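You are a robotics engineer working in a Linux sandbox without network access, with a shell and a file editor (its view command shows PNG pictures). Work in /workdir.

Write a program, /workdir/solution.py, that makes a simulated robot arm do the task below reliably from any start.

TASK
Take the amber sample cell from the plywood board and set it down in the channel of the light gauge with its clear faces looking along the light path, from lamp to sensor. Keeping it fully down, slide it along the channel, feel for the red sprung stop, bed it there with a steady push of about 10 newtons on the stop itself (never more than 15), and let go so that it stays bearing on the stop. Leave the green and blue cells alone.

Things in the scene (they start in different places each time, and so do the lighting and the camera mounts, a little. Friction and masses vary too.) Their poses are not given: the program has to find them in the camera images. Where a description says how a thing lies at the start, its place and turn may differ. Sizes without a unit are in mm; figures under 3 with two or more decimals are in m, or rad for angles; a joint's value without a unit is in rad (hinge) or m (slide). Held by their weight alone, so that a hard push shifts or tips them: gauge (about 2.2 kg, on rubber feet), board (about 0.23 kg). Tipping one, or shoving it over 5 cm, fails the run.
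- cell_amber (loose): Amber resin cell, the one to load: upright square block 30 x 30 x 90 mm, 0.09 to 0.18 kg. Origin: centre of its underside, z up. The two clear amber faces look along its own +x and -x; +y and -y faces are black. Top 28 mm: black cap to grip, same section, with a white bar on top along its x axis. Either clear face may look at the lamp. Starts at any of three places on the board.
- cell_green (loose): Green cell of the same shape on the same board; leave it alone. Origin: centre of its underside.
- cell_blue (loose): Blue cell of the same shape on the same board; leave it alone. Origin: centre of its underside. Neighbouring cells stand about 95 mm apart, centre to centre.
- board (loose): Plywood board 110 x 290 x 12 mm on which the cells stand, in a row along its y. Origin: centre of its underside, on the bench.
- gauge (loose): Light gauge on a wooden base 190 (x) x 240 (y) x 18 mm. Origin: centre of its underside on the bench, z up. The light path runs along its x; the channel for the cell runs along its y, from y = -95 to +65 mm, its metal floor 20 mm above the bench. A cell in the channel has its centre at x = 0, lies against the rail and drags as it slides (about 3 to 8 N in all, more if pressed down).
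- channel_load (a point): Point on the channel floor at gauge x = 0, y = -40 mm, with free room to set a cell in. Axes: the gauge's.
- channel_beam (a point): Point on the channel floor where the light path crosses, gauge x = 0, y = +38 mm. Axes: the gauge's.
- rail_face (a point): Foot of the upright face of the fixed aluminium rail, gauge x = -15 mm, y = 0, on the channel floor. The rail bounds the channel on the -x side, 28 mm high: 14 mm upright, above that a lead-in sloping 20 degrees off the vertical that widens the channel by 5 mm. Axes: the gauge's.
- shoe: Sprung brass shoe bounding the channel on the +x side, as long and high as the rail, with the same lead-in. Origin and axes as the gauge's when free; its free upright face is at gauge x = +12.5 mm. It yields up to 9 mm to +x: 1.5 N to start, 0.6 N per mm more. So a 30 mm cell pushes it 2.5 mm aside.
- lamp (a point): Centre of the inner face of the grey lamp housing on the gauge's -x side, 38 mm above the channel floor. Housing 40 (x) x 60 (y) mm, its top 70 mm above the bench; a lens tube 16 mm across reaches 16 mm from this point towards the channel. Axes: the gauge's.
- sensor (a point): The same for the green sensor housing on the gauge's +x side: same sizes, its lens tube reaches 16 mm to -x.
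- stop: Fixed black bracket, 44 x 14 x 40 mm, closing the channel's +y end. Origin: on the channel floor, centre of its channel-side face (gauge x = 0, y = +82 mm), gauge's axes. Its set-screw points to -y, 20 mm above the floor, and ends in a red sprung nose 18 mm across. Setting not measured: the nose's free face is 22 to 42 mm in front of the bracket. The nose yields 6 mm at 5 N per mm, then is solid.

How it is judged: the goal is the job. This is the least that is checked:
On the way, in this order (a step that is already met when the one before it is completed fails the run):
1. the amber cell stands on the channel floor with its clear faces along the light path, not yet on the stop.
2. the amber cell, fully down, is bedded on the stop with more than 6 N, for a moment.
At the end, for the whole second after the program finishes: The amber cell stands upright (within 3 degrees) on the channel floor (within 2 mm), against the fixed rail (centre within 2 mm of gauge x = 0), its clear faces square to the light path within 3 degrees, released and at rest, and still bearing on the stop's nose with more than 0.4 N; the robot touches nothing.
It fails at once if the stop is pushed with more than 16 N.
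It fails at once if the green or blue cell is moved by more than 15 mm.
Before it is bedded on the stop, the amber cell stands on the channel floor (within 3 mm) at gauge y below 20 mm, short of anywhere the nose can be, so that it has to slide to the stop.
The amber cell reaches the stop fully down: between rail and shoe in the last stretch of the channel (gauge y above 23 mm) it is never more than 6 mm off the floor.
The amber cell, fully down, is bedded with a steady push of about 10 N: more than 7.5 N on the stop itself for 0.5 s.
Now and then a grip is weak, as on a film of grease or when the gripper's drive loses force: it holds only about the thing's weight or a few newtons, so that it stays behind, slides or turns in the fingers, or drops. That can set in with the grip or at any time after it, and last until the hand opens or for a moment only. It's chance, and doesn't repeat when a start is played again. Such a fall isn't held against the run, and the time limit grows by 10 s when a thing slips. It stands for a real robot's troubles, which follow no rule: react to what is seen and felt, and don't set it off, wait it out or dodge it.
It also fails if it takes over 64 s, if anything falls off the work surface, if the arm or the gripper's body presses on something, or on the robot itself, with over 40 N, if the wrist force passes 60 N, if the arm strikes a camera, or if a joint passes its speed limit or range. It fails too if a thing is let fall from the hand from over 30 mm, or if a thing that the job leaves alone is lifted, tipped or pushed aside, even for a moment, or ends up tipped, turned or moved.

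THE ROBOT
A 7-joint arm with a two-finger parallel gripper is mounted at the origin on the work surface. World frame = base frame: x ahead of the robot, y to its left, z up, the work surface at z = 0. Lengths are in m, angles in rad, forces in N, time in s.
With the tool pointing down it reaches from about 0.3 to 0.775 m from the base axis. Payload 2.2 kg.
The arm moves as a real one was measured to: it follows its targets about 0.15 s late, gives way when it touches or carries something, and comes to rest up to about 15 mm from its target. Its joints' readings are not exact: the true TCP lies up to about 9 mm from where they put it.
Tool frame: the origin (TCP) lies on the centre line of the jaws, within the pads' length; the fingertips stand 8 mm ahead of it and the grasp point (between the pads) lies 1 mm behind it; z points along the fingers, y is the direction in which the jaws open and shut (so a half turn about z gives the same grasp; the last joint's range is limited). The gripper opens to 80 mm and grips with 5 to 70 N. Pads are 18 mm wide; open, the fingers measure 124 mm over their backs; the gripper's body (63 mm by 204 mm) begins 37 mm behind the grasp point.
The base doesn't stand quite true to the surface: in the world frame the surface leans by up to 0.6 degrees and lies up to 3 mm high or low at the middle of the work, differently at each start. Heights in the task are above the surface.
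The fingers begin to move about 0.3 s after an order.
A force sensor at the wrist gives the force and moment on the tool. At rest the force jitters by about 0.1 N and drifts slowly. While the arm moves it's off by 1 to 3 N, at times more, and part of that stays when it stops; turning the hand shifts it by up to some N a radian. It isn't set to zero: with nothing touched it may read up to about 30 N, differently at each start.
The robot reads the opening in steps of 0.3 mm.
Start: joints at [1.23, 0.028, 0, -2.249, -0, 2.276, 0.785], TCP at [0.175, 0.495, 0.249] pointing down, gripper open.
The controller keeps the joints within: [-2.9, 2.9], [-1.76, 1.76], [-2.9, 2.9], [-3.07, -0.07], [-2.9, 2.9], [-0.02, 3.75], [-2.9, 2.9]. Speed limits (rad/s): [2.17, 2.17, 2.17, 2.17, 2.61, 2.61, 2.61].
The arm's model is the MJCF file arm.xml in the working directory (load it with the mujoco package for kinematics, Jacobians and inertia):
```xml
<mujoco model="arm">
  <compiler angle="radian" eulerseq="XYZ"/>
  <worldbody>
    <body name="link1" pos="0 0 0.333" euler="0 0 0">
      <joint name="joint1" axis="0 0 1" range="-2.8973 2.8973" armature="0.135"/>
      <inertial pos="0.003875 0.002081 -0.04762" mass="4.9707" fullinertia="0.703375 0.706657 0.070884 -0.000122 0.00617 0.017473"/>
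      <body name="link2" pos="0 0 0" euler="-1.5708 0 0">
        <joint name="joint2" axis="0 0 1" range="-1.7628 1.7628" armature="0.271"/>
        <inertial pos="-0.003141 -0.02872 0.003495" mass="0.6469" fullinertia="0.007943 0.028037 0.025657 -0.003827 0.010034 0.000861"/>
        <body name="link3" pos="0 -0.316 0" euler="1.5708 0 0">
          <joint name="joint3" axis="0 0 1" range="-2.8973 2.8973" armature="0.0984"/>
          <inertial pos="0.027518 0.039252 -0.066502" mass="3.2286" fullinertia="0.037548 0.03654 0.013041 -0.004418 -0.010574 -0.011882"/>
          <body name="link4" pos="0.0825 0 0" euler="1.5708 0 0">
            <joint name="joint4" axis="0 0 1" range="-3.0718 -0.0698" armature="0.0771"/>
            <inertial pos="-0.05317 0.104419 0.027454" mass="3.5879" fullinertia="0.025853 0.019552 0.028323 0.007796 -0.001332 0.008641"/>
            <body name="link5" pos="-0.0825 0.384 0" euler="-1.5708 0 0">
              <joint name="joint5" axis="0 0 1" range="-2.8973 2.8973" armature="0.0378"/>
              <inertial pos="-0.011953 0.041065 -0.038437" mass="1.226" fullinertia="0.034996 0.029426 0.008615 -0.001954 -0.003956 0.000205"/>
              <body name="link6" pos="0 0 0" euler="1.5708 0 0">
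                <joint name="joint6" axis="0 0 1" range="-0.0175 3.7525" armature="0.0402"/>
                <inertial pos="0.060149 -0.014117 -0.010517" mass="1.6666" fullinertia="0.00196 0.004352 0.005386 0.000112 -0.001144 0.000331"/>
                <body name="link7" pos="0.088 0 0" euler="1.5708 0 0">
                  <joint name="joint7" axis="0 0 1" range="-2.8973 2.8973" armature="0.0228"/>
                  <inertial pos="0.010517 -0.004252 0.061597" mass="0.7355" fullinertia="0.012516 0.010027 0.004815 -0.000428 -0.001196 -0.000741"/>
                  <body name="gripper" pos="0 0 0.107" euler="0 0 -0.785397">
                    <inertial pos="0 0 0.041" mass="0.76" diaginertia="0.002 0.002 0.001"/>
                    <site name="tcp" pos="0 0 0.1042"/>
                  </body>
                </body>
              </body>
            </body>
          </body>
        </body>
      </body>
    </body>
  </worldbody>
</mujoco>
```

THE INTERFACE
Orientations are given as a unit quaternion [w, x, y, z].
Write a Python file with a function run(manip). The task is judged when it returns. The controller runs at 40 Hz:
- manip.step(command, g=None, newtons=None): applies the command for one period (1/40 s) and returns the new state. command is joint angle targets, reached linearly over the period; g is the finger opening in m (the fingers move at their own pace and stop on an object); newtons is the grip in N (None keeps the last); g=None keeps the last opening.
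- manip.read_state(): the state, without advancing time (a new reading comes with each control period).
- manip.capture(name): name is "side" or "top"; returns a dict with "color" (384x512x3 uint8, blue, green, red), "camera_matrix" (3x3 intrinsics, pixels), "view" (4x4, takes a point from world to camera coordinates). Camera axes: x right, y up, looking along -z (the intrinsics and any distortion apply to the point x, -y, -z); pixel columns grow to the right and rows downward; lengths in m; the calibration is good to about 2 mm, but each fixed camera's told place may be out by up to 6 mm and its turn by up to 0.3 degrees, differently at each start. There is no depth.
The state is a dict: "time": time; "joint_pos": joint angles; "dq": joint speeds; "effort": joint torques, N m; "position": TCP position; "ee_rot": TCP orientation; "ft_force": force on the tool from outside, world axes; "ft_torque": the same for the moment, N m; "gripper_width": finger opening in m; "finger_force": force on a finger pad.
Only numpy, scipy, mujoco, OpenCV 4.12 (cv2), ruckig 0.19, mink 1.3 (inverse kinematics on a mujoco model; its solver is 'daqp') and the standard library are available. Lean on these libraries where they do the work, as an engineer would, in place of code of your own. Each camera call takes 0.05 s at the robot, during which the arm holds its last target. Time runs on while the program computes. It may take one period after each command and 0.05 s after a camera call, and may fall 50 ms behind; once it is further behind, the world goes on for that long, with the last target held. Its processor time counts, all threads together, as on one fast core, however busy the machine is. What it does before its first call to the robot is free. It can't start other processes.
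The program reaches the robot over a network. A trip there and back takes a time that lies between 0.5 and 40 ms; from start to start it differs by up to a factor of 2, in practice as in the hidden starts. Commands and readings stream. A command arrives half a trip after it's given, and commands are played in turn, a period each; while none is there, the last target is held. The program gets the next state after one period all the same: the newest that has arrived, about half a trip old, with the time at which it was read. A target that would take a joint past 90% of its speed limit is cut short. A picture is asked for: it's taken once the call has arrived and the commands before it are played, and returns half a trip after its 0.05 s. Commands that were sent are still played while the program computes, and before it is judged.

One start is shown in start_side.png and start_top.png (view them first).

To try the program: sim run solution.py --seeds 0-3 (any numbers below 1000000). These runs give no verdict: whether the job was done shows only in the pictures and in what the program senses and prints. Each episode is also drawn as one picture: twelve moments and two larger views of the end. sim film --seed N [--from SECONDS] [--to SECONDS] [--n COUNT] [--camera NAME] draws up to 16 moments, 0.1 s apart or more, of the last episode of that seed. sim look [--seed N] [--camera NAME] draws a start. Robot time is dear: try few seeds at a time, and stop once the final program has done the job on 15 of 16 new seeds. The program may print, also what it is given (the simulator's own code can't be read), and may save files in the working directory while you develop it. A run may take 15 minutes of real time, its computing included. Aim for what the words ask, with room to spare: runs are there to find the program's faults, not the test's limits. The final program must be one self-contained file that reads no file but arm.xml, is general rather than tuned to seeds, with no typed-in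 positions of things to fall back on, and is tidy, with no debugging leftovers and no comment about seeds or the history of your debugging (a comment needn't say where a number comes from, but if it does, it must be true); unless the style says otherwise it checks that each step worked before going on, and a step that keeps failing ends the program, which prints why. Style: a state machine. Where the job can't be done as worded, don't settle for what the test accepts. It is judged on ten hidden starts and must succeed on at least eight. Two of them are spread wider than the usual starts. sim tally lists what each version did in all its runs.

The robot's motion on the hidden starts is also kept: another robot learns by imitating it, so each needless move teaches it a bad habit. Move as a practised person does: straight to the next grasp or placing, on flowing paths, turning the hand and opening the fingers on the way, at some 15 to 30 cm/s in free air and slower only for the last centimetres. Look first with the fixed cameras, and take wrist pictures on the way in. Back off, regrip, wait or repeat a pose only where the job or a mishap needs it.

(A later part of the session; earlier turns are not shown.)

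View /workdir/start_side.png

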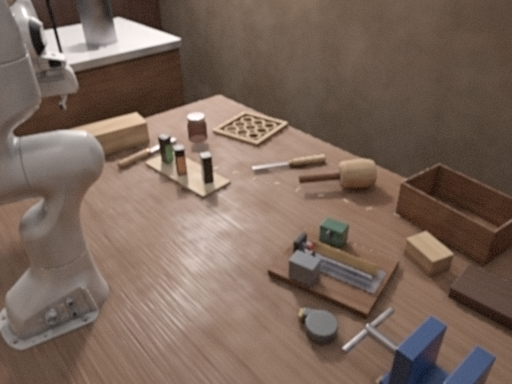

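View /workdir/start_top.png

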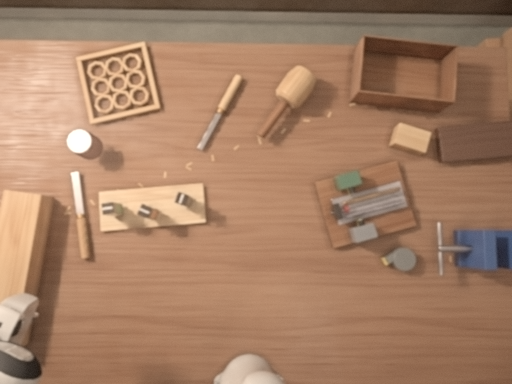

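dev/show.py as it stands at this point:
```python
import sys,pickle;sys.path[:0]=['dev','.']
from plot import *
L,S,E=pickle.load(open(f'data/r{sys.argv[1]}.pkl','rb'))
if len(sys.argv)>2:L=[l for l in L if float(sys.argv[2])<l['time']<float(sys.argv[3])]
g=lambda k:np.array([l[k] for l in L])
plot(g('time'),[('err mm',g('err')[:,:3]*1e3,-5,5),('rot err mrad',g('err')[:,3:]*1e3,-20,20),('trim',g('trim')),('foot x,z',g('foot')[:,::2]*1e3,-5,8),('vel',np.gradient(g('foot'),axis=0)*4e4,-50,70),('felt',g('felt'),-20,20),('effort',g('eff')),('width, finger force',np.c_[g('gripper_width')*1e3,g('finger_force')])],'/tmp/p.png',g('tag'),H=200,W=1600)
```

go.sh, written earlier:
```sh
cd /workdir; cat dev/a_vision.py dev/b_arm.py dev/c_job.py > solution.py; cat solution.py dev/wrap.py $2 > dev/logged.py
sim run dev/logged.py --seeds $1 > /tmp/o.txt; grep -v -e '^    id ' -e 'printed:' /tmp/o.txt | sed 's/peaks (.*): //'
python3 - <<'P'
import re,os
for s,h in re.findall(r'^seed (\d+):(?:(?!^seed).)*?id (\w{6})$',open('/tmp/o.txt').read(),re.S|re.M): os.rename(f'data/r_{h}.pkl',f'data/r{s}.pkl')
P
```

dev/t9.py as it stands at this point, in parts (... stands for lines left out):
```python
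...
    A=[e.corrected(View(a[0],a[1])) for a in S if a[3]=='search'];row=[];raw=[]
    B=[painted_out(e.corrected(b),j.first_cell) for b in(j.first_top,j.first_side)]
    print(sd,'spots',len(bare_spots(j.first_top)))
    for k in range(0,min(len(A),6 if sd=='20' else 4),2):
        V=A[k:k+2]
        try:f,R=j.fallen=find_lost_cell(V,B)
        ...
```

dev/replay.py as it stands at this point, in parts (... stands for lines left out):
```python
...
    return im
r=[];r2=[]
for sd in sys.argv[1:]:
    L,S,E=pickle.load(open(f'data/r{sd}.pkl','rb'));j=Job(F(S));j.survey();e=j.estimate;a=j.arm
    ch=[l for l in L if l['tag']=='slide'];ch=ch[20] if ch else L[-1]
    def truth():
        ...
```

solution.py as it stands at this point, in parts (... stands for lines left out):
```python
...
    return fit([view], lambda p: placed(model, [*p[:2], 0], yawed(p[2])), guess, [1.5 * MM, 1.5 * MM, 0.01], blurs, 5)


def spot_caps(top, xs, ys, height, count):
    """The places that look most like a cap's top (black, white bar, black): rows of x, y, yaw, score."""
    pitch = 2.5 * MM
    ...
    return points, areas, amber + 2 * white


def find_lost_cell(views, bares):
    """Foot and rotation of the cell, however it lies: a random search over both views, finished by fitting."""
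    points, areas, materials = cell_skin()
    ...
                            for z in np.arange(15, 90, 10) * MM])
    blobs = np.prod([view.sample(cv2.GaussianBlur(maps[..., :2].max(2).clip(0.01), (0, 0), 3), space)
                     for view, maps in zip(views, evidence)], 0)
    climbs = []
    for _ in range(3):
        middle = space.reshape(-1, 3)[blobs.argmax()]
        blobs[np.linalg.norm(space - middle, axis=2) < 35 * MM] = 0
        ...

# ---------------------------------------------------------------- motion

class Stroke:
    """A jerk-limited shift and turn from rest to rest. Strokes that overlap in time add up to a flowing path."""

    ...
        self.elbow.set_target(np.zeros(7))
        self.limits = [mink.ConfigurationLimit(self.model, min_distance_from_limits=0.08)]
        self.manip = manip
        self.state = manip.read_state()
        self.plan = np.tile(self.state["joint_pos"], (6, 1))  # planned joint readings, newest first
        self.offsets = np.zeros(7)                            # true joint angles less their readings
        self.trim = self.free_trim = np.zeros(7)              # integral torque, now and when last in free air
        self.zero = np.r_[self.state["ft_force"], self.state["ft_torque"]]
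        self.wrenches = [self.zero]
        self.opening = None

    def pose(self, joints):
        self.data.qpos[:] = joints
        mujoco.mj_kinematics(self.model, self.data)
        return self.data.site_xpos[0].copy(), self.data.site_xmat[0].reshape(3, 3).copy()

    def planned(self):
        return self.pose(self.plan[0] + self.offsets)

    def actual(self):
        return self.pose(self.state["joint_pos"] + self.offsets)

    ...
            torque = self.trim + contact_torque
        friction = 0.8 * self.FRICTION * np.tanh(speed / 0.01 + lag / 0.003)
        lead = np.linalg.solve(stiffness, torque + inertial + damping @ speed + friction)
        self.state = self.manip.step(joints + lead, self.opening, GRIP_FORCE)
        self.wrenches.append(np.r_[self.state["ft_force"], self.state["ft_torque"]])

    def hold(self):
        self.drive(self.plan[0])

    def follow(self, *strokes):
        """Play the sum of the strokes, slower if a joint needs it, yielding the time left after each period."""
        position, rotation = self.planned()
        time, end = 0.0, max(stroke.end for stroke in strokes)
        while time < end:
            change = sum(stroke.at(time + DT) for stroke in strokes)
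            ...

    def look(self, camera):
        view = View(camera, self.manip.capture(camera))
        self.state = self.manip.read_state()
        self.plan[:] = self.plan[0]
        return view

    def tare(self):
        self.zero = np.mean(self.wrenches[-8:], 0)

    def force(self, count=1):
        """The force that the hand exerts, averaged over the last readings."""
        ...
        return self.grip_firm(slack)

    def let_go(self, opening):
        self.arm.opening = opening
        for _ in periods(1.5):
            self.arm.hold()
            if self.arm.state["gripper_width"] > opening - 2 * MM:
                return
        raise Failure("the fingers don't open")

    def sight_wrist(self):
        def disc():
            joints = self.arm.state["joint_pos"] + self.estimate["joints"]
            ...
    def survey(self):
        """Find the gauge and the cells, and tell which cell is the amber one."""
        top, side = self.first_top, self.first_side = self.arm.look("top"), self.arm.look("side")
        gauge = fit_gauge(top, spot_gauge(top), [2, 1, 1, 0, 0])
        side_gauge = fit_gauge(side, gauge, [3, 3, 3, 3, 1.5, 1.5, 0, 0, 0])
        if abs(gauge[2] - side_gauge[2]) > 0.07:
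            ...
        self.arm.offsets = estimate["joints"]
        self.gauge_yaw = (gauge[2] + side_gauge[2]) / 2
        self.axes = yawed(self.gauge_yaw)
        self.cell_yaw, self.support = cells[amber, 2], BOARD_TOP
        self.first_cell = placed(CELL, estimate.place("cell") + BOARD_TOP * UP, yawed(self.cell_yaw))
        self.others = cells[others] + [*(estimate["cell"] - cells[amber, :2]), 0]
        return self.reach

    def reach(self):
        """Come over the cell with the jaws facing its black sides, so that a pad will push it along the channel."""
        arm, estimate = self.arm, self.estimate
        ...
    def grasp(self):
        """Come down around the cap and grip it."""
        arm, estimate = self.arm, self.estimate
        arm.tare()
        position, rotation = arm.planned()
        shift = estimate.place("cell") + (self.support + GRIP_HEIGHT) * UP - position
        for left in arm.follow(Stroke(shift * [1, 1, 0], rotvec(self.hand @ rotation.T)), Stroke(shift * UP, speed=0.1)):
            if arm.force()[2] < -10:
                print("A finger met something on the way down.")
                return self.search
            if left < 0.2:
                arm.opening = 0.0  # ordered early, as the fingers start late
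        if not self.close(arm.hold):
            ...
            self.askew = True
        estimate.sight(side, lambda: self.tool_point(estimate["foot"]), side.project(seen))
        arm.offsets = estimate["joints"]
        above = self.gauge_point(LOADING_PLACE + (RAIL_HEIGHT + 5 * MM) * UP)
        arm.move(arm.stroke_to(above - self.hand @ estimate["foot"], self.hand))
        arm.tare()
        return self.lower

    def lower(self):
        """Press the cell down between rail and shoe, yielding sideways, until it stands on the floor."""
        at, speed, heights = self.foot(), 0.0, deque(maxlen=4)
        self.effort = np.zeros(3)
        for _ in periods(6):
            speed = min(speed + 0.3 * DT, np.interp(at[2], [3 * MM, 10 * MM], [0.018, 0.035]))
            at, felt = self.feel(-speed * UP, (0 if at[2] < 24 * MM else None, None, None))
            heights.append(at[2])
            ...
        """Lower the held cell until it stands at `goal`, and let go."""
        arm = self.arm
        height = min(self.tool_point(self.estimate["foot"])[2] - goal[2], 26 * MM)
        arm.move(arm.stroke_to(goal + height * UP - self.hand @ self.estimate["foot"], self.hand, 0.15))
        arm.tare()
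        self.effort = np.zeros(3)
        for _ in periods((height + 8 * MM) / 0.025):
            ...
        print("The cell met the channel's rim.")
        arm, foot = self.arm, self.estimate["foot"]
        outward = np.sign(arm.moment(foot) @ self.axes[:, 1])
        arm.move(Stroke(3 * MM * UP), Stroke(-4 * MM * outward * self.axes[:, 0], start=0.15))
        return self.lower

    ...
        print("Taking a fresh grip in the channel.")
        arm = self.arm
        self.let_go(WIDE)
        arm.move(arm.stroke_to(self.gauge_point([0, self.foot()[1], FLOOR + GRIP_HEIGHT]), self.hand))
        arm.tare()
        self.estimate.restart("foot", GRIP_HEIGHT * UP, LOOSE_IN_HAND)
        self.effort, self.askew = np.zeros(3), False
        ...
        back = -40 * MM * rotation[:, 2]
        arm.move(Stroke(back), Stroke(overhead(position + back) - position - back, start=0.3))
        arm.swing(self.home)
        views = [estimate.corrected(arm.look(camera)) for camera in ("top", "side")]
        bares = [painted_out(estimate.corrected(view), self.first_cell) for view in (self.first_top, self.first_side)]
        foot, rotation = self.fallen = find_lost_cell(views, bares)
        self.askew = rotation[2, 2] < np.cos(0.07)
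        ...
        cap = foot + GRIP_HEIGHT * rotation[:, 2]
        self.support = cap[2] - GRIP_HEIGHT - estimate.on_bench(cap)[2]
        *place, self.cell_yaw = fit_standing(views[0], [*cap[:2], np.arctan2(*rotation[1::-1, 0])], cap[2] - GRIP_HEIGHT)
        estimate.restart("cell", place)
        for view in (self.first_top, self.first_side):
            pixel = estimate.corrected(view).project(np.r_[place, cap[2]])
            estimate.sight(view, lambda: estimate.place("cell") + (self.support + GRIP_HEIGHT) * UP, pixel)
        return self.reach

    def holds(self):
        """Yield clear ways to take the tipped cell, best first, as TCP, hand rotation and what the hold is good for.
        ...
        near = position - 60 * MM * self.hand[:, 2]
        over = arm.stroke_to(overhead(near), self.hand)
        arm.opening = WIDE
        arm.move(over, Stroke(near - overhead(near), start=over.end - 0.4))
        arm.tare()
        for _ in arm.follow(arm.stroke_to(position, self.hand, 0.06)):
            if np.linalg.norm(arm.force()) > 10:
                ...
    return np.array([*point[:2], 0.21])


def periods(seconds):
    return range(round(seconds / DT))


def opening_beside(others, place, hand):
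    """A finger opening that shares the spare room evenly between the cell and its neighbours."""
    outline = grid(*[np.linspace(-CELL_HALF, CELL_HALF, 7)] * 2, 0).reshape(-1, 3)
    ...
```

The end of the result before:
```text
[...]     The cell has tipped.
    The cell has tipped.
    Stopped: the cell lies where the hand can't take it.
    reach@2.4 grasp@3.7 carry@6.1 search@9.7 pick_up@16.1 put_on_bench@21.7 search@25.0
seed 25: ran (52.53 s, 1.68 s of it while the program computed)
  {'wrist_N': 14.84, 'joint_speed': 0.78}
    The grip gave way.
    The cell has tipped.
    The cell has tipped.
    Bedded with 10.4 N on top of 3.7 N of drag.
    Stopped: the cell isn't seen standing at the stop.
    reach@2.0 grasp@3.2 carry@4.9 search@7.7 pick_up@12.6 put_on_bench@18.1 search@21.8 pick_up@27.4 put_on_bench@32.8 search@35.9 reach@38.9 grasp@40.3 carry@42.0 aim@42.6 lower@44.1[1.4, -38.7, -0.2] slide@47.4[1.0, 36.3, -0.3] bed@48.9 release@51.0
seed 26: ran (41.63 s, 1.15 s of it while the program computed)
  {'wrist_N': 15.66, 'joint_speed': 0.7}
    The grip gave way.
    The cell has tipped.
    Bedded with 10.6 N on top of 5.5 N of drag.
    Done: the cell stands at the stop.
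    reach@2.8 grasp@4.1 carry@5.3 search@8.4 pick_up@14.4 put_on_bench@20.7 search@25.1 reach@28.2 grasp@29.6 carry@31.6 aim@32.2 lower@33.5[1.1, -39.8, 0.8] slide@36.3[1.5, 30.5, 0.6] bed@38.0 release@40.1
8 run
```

```bash
cd /workdir; sed -i "s/6 if sd=='20' else 4/6/" dev/t9.py; OMP_NUM_THREADS=1 OPENBLAS_NUM_THREADS=1 python3 dev/t9.py 21 24 25 2>/dev/null; cp $(ls -t pics/film_*_25.png | head -1) /tmp/f.png; python3 dev/show.py 19 30 38
```

View /tmp/z.png

View /tmp/f.png

View /tmp/p.png

```text
21 spots 20
   [ 640.2 -236.2   43.6] axis [ 9.6 -2.4 -1.6] [90.9  9.3 99.2] lean 90 slant 9 (array([408.0, -20.9,  14.2]), array([ 0.0,  0.0, -1.0])) 0.17
24 spots 18
   [ 593.4 -200.7   49.7] axis [  0.1 -10.0  -0.0] [ 37.8 127.8  90.1] lean 45 slant 45 (array([450.8, -91.4,  -0.7]), array([-0.5, -0.5, -0.7])) 0.13
   [ 656.0 -156.6   12.1] axis [ 3.6 -9.2  1.6] [156.4  68.4  80.8] the cell lies where the hand can't take it
25 spots 19
   [416.3 191.3  36.9] axis [-6.9 -6.9 -1.9] [ 11.3  92.9 100.9] lean 90 slant 11 (array([460.0,  20.0,  15.4]), array([ 0.0,  0.0, -1.0])) 0.14
   [460.3  19.0  15.4] axis [ -0.3 -10.0   0.1] [ 5.2 84.8 89.3] lean 65 slant 25 (array([510.0,   0.0,   0.4]), array([-0.6, -0.6, -0.4])) 0.08
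   [501.3   0.1  -0.2] axis [ 0.6  0.5 10.0] [94.3 89.7  4.4] lean nan slant 4 None 0.04
```

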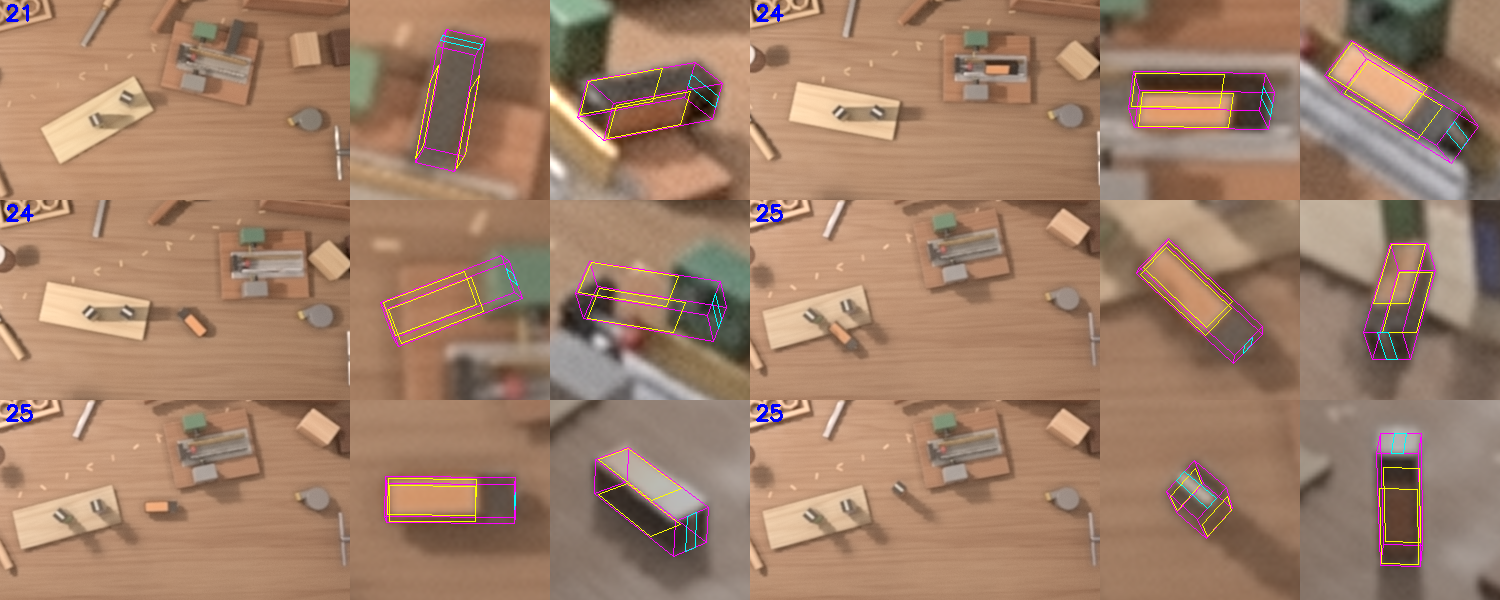

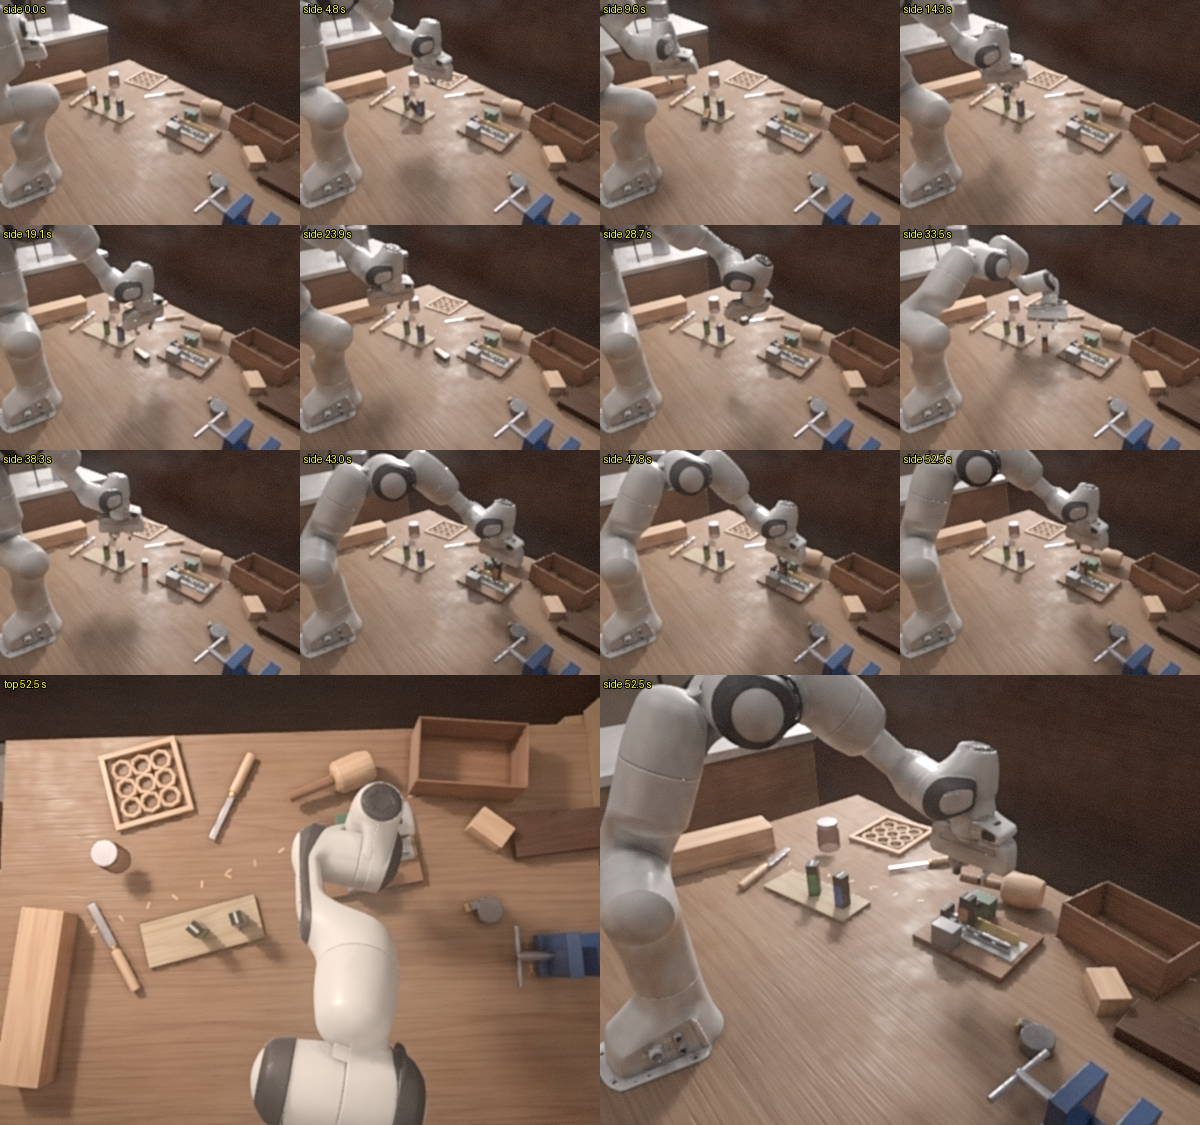

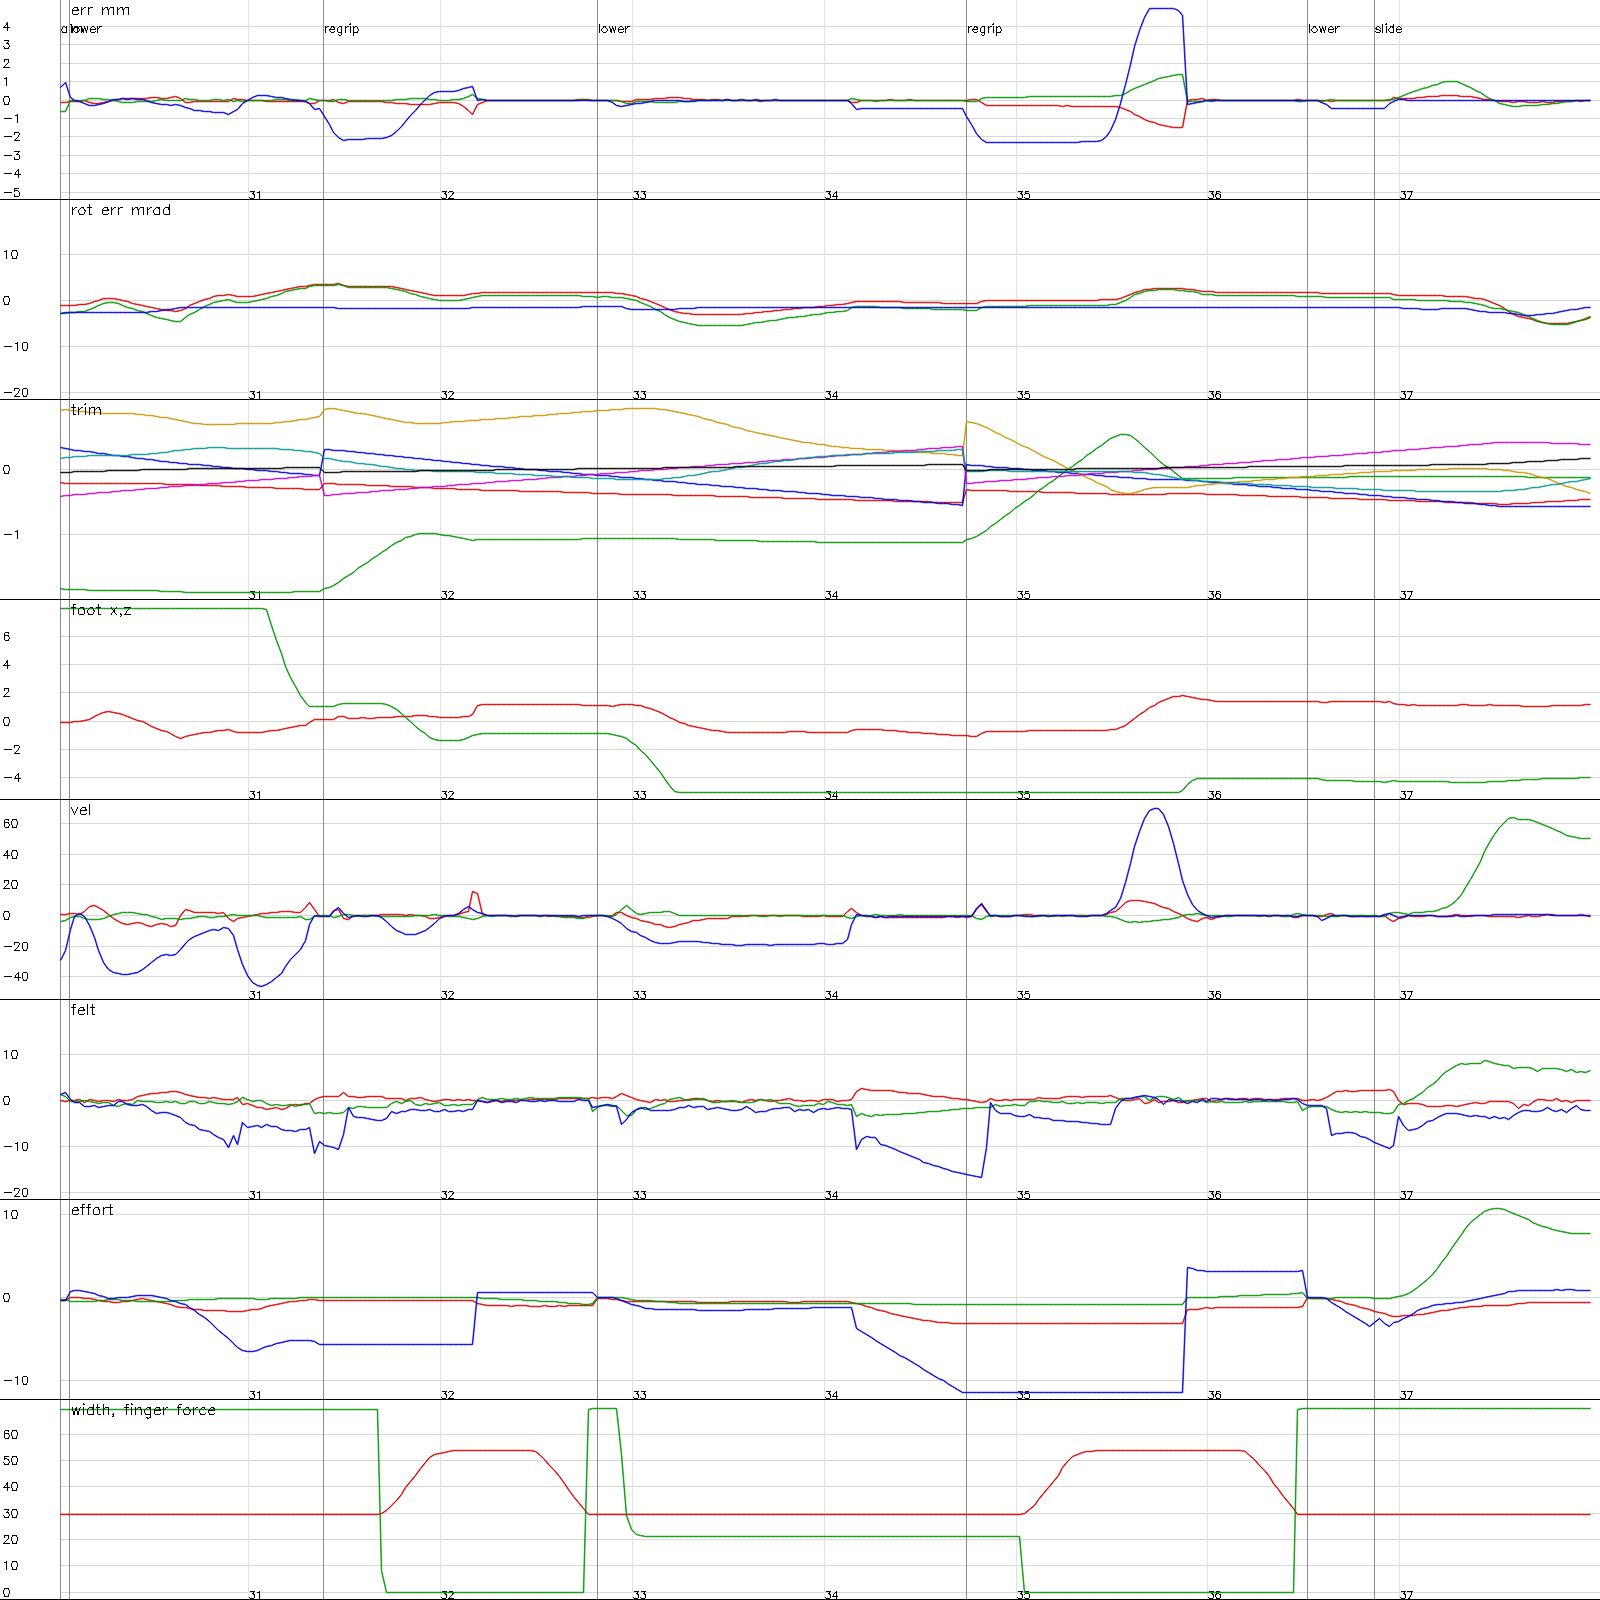

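```bash
cd /workdir; python3 - <<'E'
def sub(s,a,b):
    assert a in s,a
    return s.replace(a,b)
s=open('dev/a_vision.py').read()
s=sub(s,"def find_lost_cell(views, bares):","def find_lost_cell(views, bares, last_held):")
s=sub(s,"    climbs = []\n","    blobs /= 1 + (np.linalg.norm((space - last_held)[..., :2], axis=2) / 0.15) ** 2\n    climbs = []\n")
open('dev/a_vision.py','w').write(s)
s=open('dev/b_arm.py').read()
s=sub(s,'''        self.state = manip.read_state()
''','''        self.wrenches = []
        self.receive(manip.read_state())
''')
s=sub(s,'''        self.zero = np.r_[self.state["ft_force"], self.state["ft_torque"]]
        self.wrenches = [self.zero]
        self.opening = None
''','''        self.opening = None
        self.tare()

    def receive(self, state):
        self.state = state
        self.wrenches.append(np.r_[state["ft_force"], state["ft_torque"]])
''')
s=sub(s,'''        self.state = self.manip.step(joints + lead, self.opening, GRIP_FORCE)
        self.wrenches.append(np.r_[self.state["ft_force"], self.state["ft_torque"]])
''','''        self.receive(self.manip.step(joints + lead, self.opening, GRIP_FORCE))
''')
s=sub(s,"        self.state = self.manip.read_state()\n","        self.receive(self.manip.read_state())\n")
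s=sub(s,'''        self.zero = np.mean(self.wrenches[-8:], 0)
''','''        self.zero = np.mean(self.wrenches[-2:], 0)

    def settle_and_tare(self):
        for _ in periods(0.2):
            self.hold()
        self.tare()
''')
s=sub(s,'''    def hold(self):
        self.drive(self.plan[0])
''','''    def hold(self):
        self.drive(self.plan[0])

    def relax(self):
        """Stop pushing: plan to stay where the arm is."""
        self.plan[:] = self.state["joint_pos"]
''')
s=sub(s,'''    def actual(self):''','''    def planned_velocity(self):
        return (self.pose(self.plan[0])[0] - self.pose(self.plan[1])[0]) / DT

    def actual(self):''')
s=sub(s,"class Stroke:",'''def periods(seconds):
    return range(round(seconds / DT))


class Stroke:''')
open('dev/b_arm.py','w').write(s)
s=open('dev/c_job.py').read()
s=sub(s,'''def periods(seconds):
    return range(round(seconds / DT))


''','')
s=sub(s,'''        self.arm.opening = opening
''','''        self.arm.relax()
        self.arm.opening = opening
''')
s=sub(s,'''        above = self.gauge_point(LOADING_PLACE + (RAIL_HEIGHT + 5 * MM) * UP)
        arm.move(arm.stroke_to(above - self.hand @ estimate["foot"], self.hand))
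        arm.tare()
''','''        arm.tare()
        position, rotation = arm.planned()
        shift = self.gauge_point(LOADING_PLACE) - self.hand @ estimate["foot"] - position
        across = Stroke(shift * [1, 1, 0], rotvec(self.hand @ rotation.T))
        for _ in arm.follow(across, Stroke(shift * UP, speed=0.04, start=max(across.end - 0.3, 0))):
            if self.foot()[2] < RAIL_HEIGHT + 5 * MM or arm.force()[2] < -8:
                break
''')
s=sub(s,"[0.018, 0.035]","[0.018, 0.04]")
s=sub(s,"self.foot(), 0.0, deque(maxlen=4)","self.foot(), max(-self.arm.planned_velocity()[2], 0), deque(maxlen=4)")
s=sub(s,"self.hand, 0.15))\n        arm.tare()","self.hand, 0.15))\n        arm.settle_and_tare()")
s=sub(s,"GRIP_HEIGHT]), self.hand))\n        arm.tare()","GRIP_HEIGHT]), self.hand))\n        arm.settle_and_tare()")
s=sub(s,"over.end - 0.4))\n        arm.tare()","over.end - 0.4))\n        arm.settle_and_tare()")
s=sub(s,"        arm.move(Stroke(3 * MM * UP),","        arm.relax()\n        arm.move(Stroke(3 * MM * UP),")
a=s.index("        gauge = fit_gauge(top, spot");b=s.index("        self.cell_yaw, self.support = cells")
s=s[:a]+'''        gauge, side_gauge = find_gauge(top, side)
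        cells = np.array([fit_standing(top, cap, BOARD_TOP) for cap in spot_row(top, gauge)])
        cells = cells[np.argsort(-np.linalg.norm(cells[:, :2] - side.centre[:2], axis=1))]
        side_cells = fit_row(side, cells, (side_gauge - gauge)[:2])
        votes = colour_votes(top, cells) + colour_votes(side, side_cells)
        amber, *others = max(itertools.permutations(range(3)), key=lambda order: votes[order, range(3)].sum())

        self.estimate = estimate = Estimate((gauge[:2] + cells[1, :2]) / 2)
        self.locate_gauge(gauge, side_gauge)
        estimate.locate("cell", 80 * MM, (top, side), (cells[amber], side_cells[amber]))
        self.arm.offsets = estimate["joints"]
'''+s[b:]
s=sub(s,"    def sight_wrist(self):",'''    def locate_gauge(self, from_top, from_side):
        self.estimate.locate("gauge", 35 * MM, (self.first_top, self.first_side), (from_top, from_side))
        self.gauge_yaw = (from_top[2] + from_side[2]) / 2
        self.axes = yawed(self.gauge_yaw)

    def sight_wrist(self):''')
s=sub(s,'''        views = [estimate.corrected(arm.look(camera)) for camera in ("top", "side")]
''','''        top, side = arm.look("top"), arm.look("side")
        self.locate_gauge(*find_gauge(top, side))
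        views = [estimate.corrected(top), estimate.corrected(side)]
''')
s=sub(s,"find_lost_cell(views, bares)","find_lost_cell(views, bares, position)")
a=s.index('        estimate.restart("cell", place)');b=s.index("        return self.reach\n\n    def holds")
s=s[:a]+'''        height = self.support + GRIP_HEIGHT
        seen = [view.at_height(true.project(np.r_[place, cap[2]]), height) for view, true in zip((top, side), views)]
        estimate.locate("cell", height, (top, side), seen)
'''+s[b:]
open('dev/c_job.py','w').write(s)
s=open('dev/a_vision.py').read()
s=s.rstrip()+'''

    def locate(self, name, height, views, places):
        """Place a thing afresh from where each view, taken as told, puts its point at this height."""
        self.restart(name, places[0][:2])
        for view, place in zip(views, places):
            self.sight(view, lambda: self.place(name) + height * UP, view.project(np.r_[place[:2], height]))


'''
s=sub(s,"def spot_caps(",'''def find_gauge(top, side):
    """The gauge's x, y, yaw according to each camera."""
    from_top = fit_gauge(top, spot_gauge(top), [2, 1, 1, 0, 0])
    from_side = fit_gauge(side, from_top, [3, 3, 3, 3, 1.5, 1.5, 0, 0, 0, 0])
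    if abs(from_top[2] - from_side[2]) > 0.07:
        raise Failure("the cameras disagree about the gauge")
    return from_top, from_side


def spot_caps(''')
open('dev/a_vision.py','w').write(s)
E
cat dev/a_vision.py dev/b_arm.py dev/c_job.py > solution.py
sed -n '1,/def capture/p' dev/replay.py > dev/t10.py; cat >> dev/t10.py <<'E'
for sd in list(range(21))+[22,23,25,26]:
    L,S,E=pickle.load(open(f'data/r{sd}.pkl','rb'));j=Job(F(S));j.survey();e=j.estimate
    v=e.corrected(View('side',S[-1][1]));y=[l for l in L if l['finger_force']>30][-1]['foot'][1];ev=cell_evidence(v,j.first_side);o=[]
    for dy in(0,-.06):
        foot=j.gauge_point([0,y+dy,.02]);P,A,M=cell_skin();sh=(A@j.axes.T@(v.centre-foot)>0)&(P[:,2]>-.01)
        f=v.sample(ev,foot+(P[None,sh]+.045*UP)@j.axes.T)[0,range(sh.sum()),M[sh]];o+=[f[M[sh]==k].mean() for k in range(3)]
    print(sd,np.array(o)*10)
E
OMP_NUM_THREADS=1 python3 dev/t10.py
cat > dev/f_weak.py <<'E'
def _fault(m,tag,g,n):
    if not hasattr(m,'k'):
        h=_hl.md5(m.S[0][1]['view'].tobytes()).hexdigest()[:6];sd=_pk.load(open('data/ids.pkl','rb'))[h]
        m.k=0;m.done=False;m.ph,m.at,m.dur=[('carry',60,999),('slide',25,999),('slide',85,8),('bed',12,999),('bed',35,8),('release',2,999)][sd%6];print('fault',m.ph,m.at,m.dur)
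    if tag==m.ph or m.k>m.at: m.k+=1
    if m.k>m.at and (m.L[-1]['gripper_width']>.048 or m.k>m.at+m.dur): m.done=True
    return g,(5 if m.k>m.at and not m.done else n)
E
bash dev/go.sh 30-35 dev/f_weak.py | grep -v drawn
```

```text
0 [ 2.8  2.0 39.5 -0.6 -0.1  9.9]
1 [ 1.9  3.5 20.2 -7.4 -4.5 -9.1]
2 [ 2.0  1.0 37.9 -1.9 -0.5 14.7]
3 [ 4.5  2.3 38.7 -0.6 -5.8 -0.3]
4 [ 3.8  1.2 40.0 -0.3 -2.1  1.0]
5 [-0.3  3.9 -2.0 -2.9 -2.3 18.7]
6 [ 3.3  5.4 39.8  0.4 -0.6 14.5]
7 [ 4.4  1.9 40.0 -1.0 -3.9 -7.0]
8 [ 1.8 -1.8 39.7 -3.9 -4.0 -5.6]
9 [ 2.5  0.5 39.2 -5.5 -3.9 -9.8]
10 [ 3.7  2.8 37.8 -1.5 -2.6 -7.2]
11 [ 1.5  0.9 38.0 -2.3 -4.2  9.1]
12 [ 2.2  1.9 23.1 -4.9 -2.8 -4.0]
13 [ 2.8  2.1 31.6 -0.8 -3.7 -2.1]
14 [ 2.9  0.9 34.4 -5.4 -2.5 -7.1]
15 [ 2.3  2.8 34.7 -2.1 -1.6  7.0]
16 [ 0.8  4.0 23.7 -1.3 -1.5 -8.2]
17 [ 4.3  3.8 38.7 -0.8 -1.5  4.1]
18 [ 3.0  1.5 16.5 -0.8 -1.6  0.2]
19 [ 3.3  0.5 38.5 -2.4 -2.1  6.9]
20 [ 4.7  3.7 39.3 -2.2 -2.7 -6.3]
22 [ 2.4  2.0 38.5 -2.1 -3.2  3.7]
23 [ 3.6  4.3 35.9  0.2 -1.1 -0.9]
25 [ 0.6 -3.4 15.4 -4.2 -6.0  0.9]
26 [ 3.9  0.6 39.2 -6.0 -3.8 -6.8]
seed 30: ran (19.05 s, 0.38 s of it while the program computed)
  {'wrist_N': 16.63, 'joint_speed': 0.31}
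    fault carry 60 999
    Taking a fresh grip in the channel.
    Bedded with 10.4 N on top of 6.0 N of drag.
    Done: the cell stands at the stop.
    reach@2.9 grasp@4.2 carry@6.9 aim@7.5 lower@8.7[0.7, -39.5, -0.0] regrip@10.4 lower@11.0[1.1, -39.9, -0.3] slide@13.8[1.2, 29.5, -0.7] bed@15.5 release@17.6
seed 31: ran (19.74 s, 0.28 s of it while the program computed)
  {'wrist_N': 16.94, 'joint_speed': 0.33}
    fault slide 25 999
    Taking a fresh grip in the channel.
    Bedded with 10.4 N on top of 6.8 N of drag.
    Done: the cell stands at the stop.
    reach@2.0 grasp@3.2 carry@6.2 aim@6.9 lower@7.9[-0.0, -40.2, 1.8] slide@8.6[-0.5, -29.0, 2.0] regrip@10.3 lower@10.8[0.0, -31.2, -0.6] slide@14.6[0.1, 44.6, -0.6] bed@16.1 release@18.3
seed 32: ran (21.82 s, 0.27 s of it while the program computed)
  {'wrist_N': 17.2, 'joint_speed': 0.72}
    fault slide 85 8
    Taking a fresh grip in the channel.
    Taking a fresh grip in the channel.
    Bedded with 10.1 N on top of 6.4 N of drag.
    Done: the cell stands at the stop.
    reach@2.4 grasp@3.7 carry@5.8 aim@6.5 lower@7.5[0.5, -39.5, 1.4] slide@9.7[-0.2, 24.0, 1.5] regrip@11.3 lower@13.0[-2.3, 23.6, -19.0] regrip@14.9 lower@15.4[0.4, 23.6, -0.6] slide@16.9[0.3, 33.7, -0.4] bed@18.4 release@20.4
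seed 33: ran (18.63 s, 0.25 s of it while the program computed)
  {'wrist_N': 15.55, 'joint_speed': 0.34}
    fault bed 12 999
    Taking a fresh grip in the channel.
    The gauge creeps on the bench: easing a little, as friction keeps the nose compressed.
    Bedded with 7.3 N on top of 5.7 N of drag.
    Done: the cell stands at the stop.
    reach@2.7 grasp@4.0 carry@5.9 aim@6.5 lower@7.6[1.0, -40.1, 1.4] slide@10.7[0.5, 33.0, 1.3] bed@11.0 regrip@12.7 lower@13.2[-0.2, 33.9, 0.0] bed@15.4 release@17.2
seed 34: ran (19.67 s, 0.31 s of it while the program computed)
  {'wrist_N': 14.89, 'joint_speed': 0.4}
    fault bed 35 8
    Taking a fresh grip in the channel.
    The gauge creeps on the bench: easing a little, as friction keeps the nose compressed.
    Bedded with 7.3 N on top of 4.6 N of drag.
    Done: the cell stands at the stop.
    reach@2.3 grasp@3.5 carry@6.2 aim@6.9 lower@7.8[-1.9, -39.3, 2.9] slide@10.9[-2.5, 35.1, 3.1] bed@11.8 regrip@13.6 lower@14.0[0.8, 36.0, -1.0] bed@16.4 release@18.3
seed 35: ran (16.94 s, 0.3 s of it while the program computed)
  {'wrist_N': 14.16, 'joint_speed': 0.28}
    fault release 2 999
    Bedded with 10.2 N on top of 4.5 N of drag.
    Done: the cell stands at the stop.
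    reach@2.6 grasp@3.8 carry@6.7 aim@7.4 lower@8.5[2.7, -41.3, -3.3] slide@12.0[2.4, 39.9, -3.0] bed@13.5 release@15.5
6 run
```

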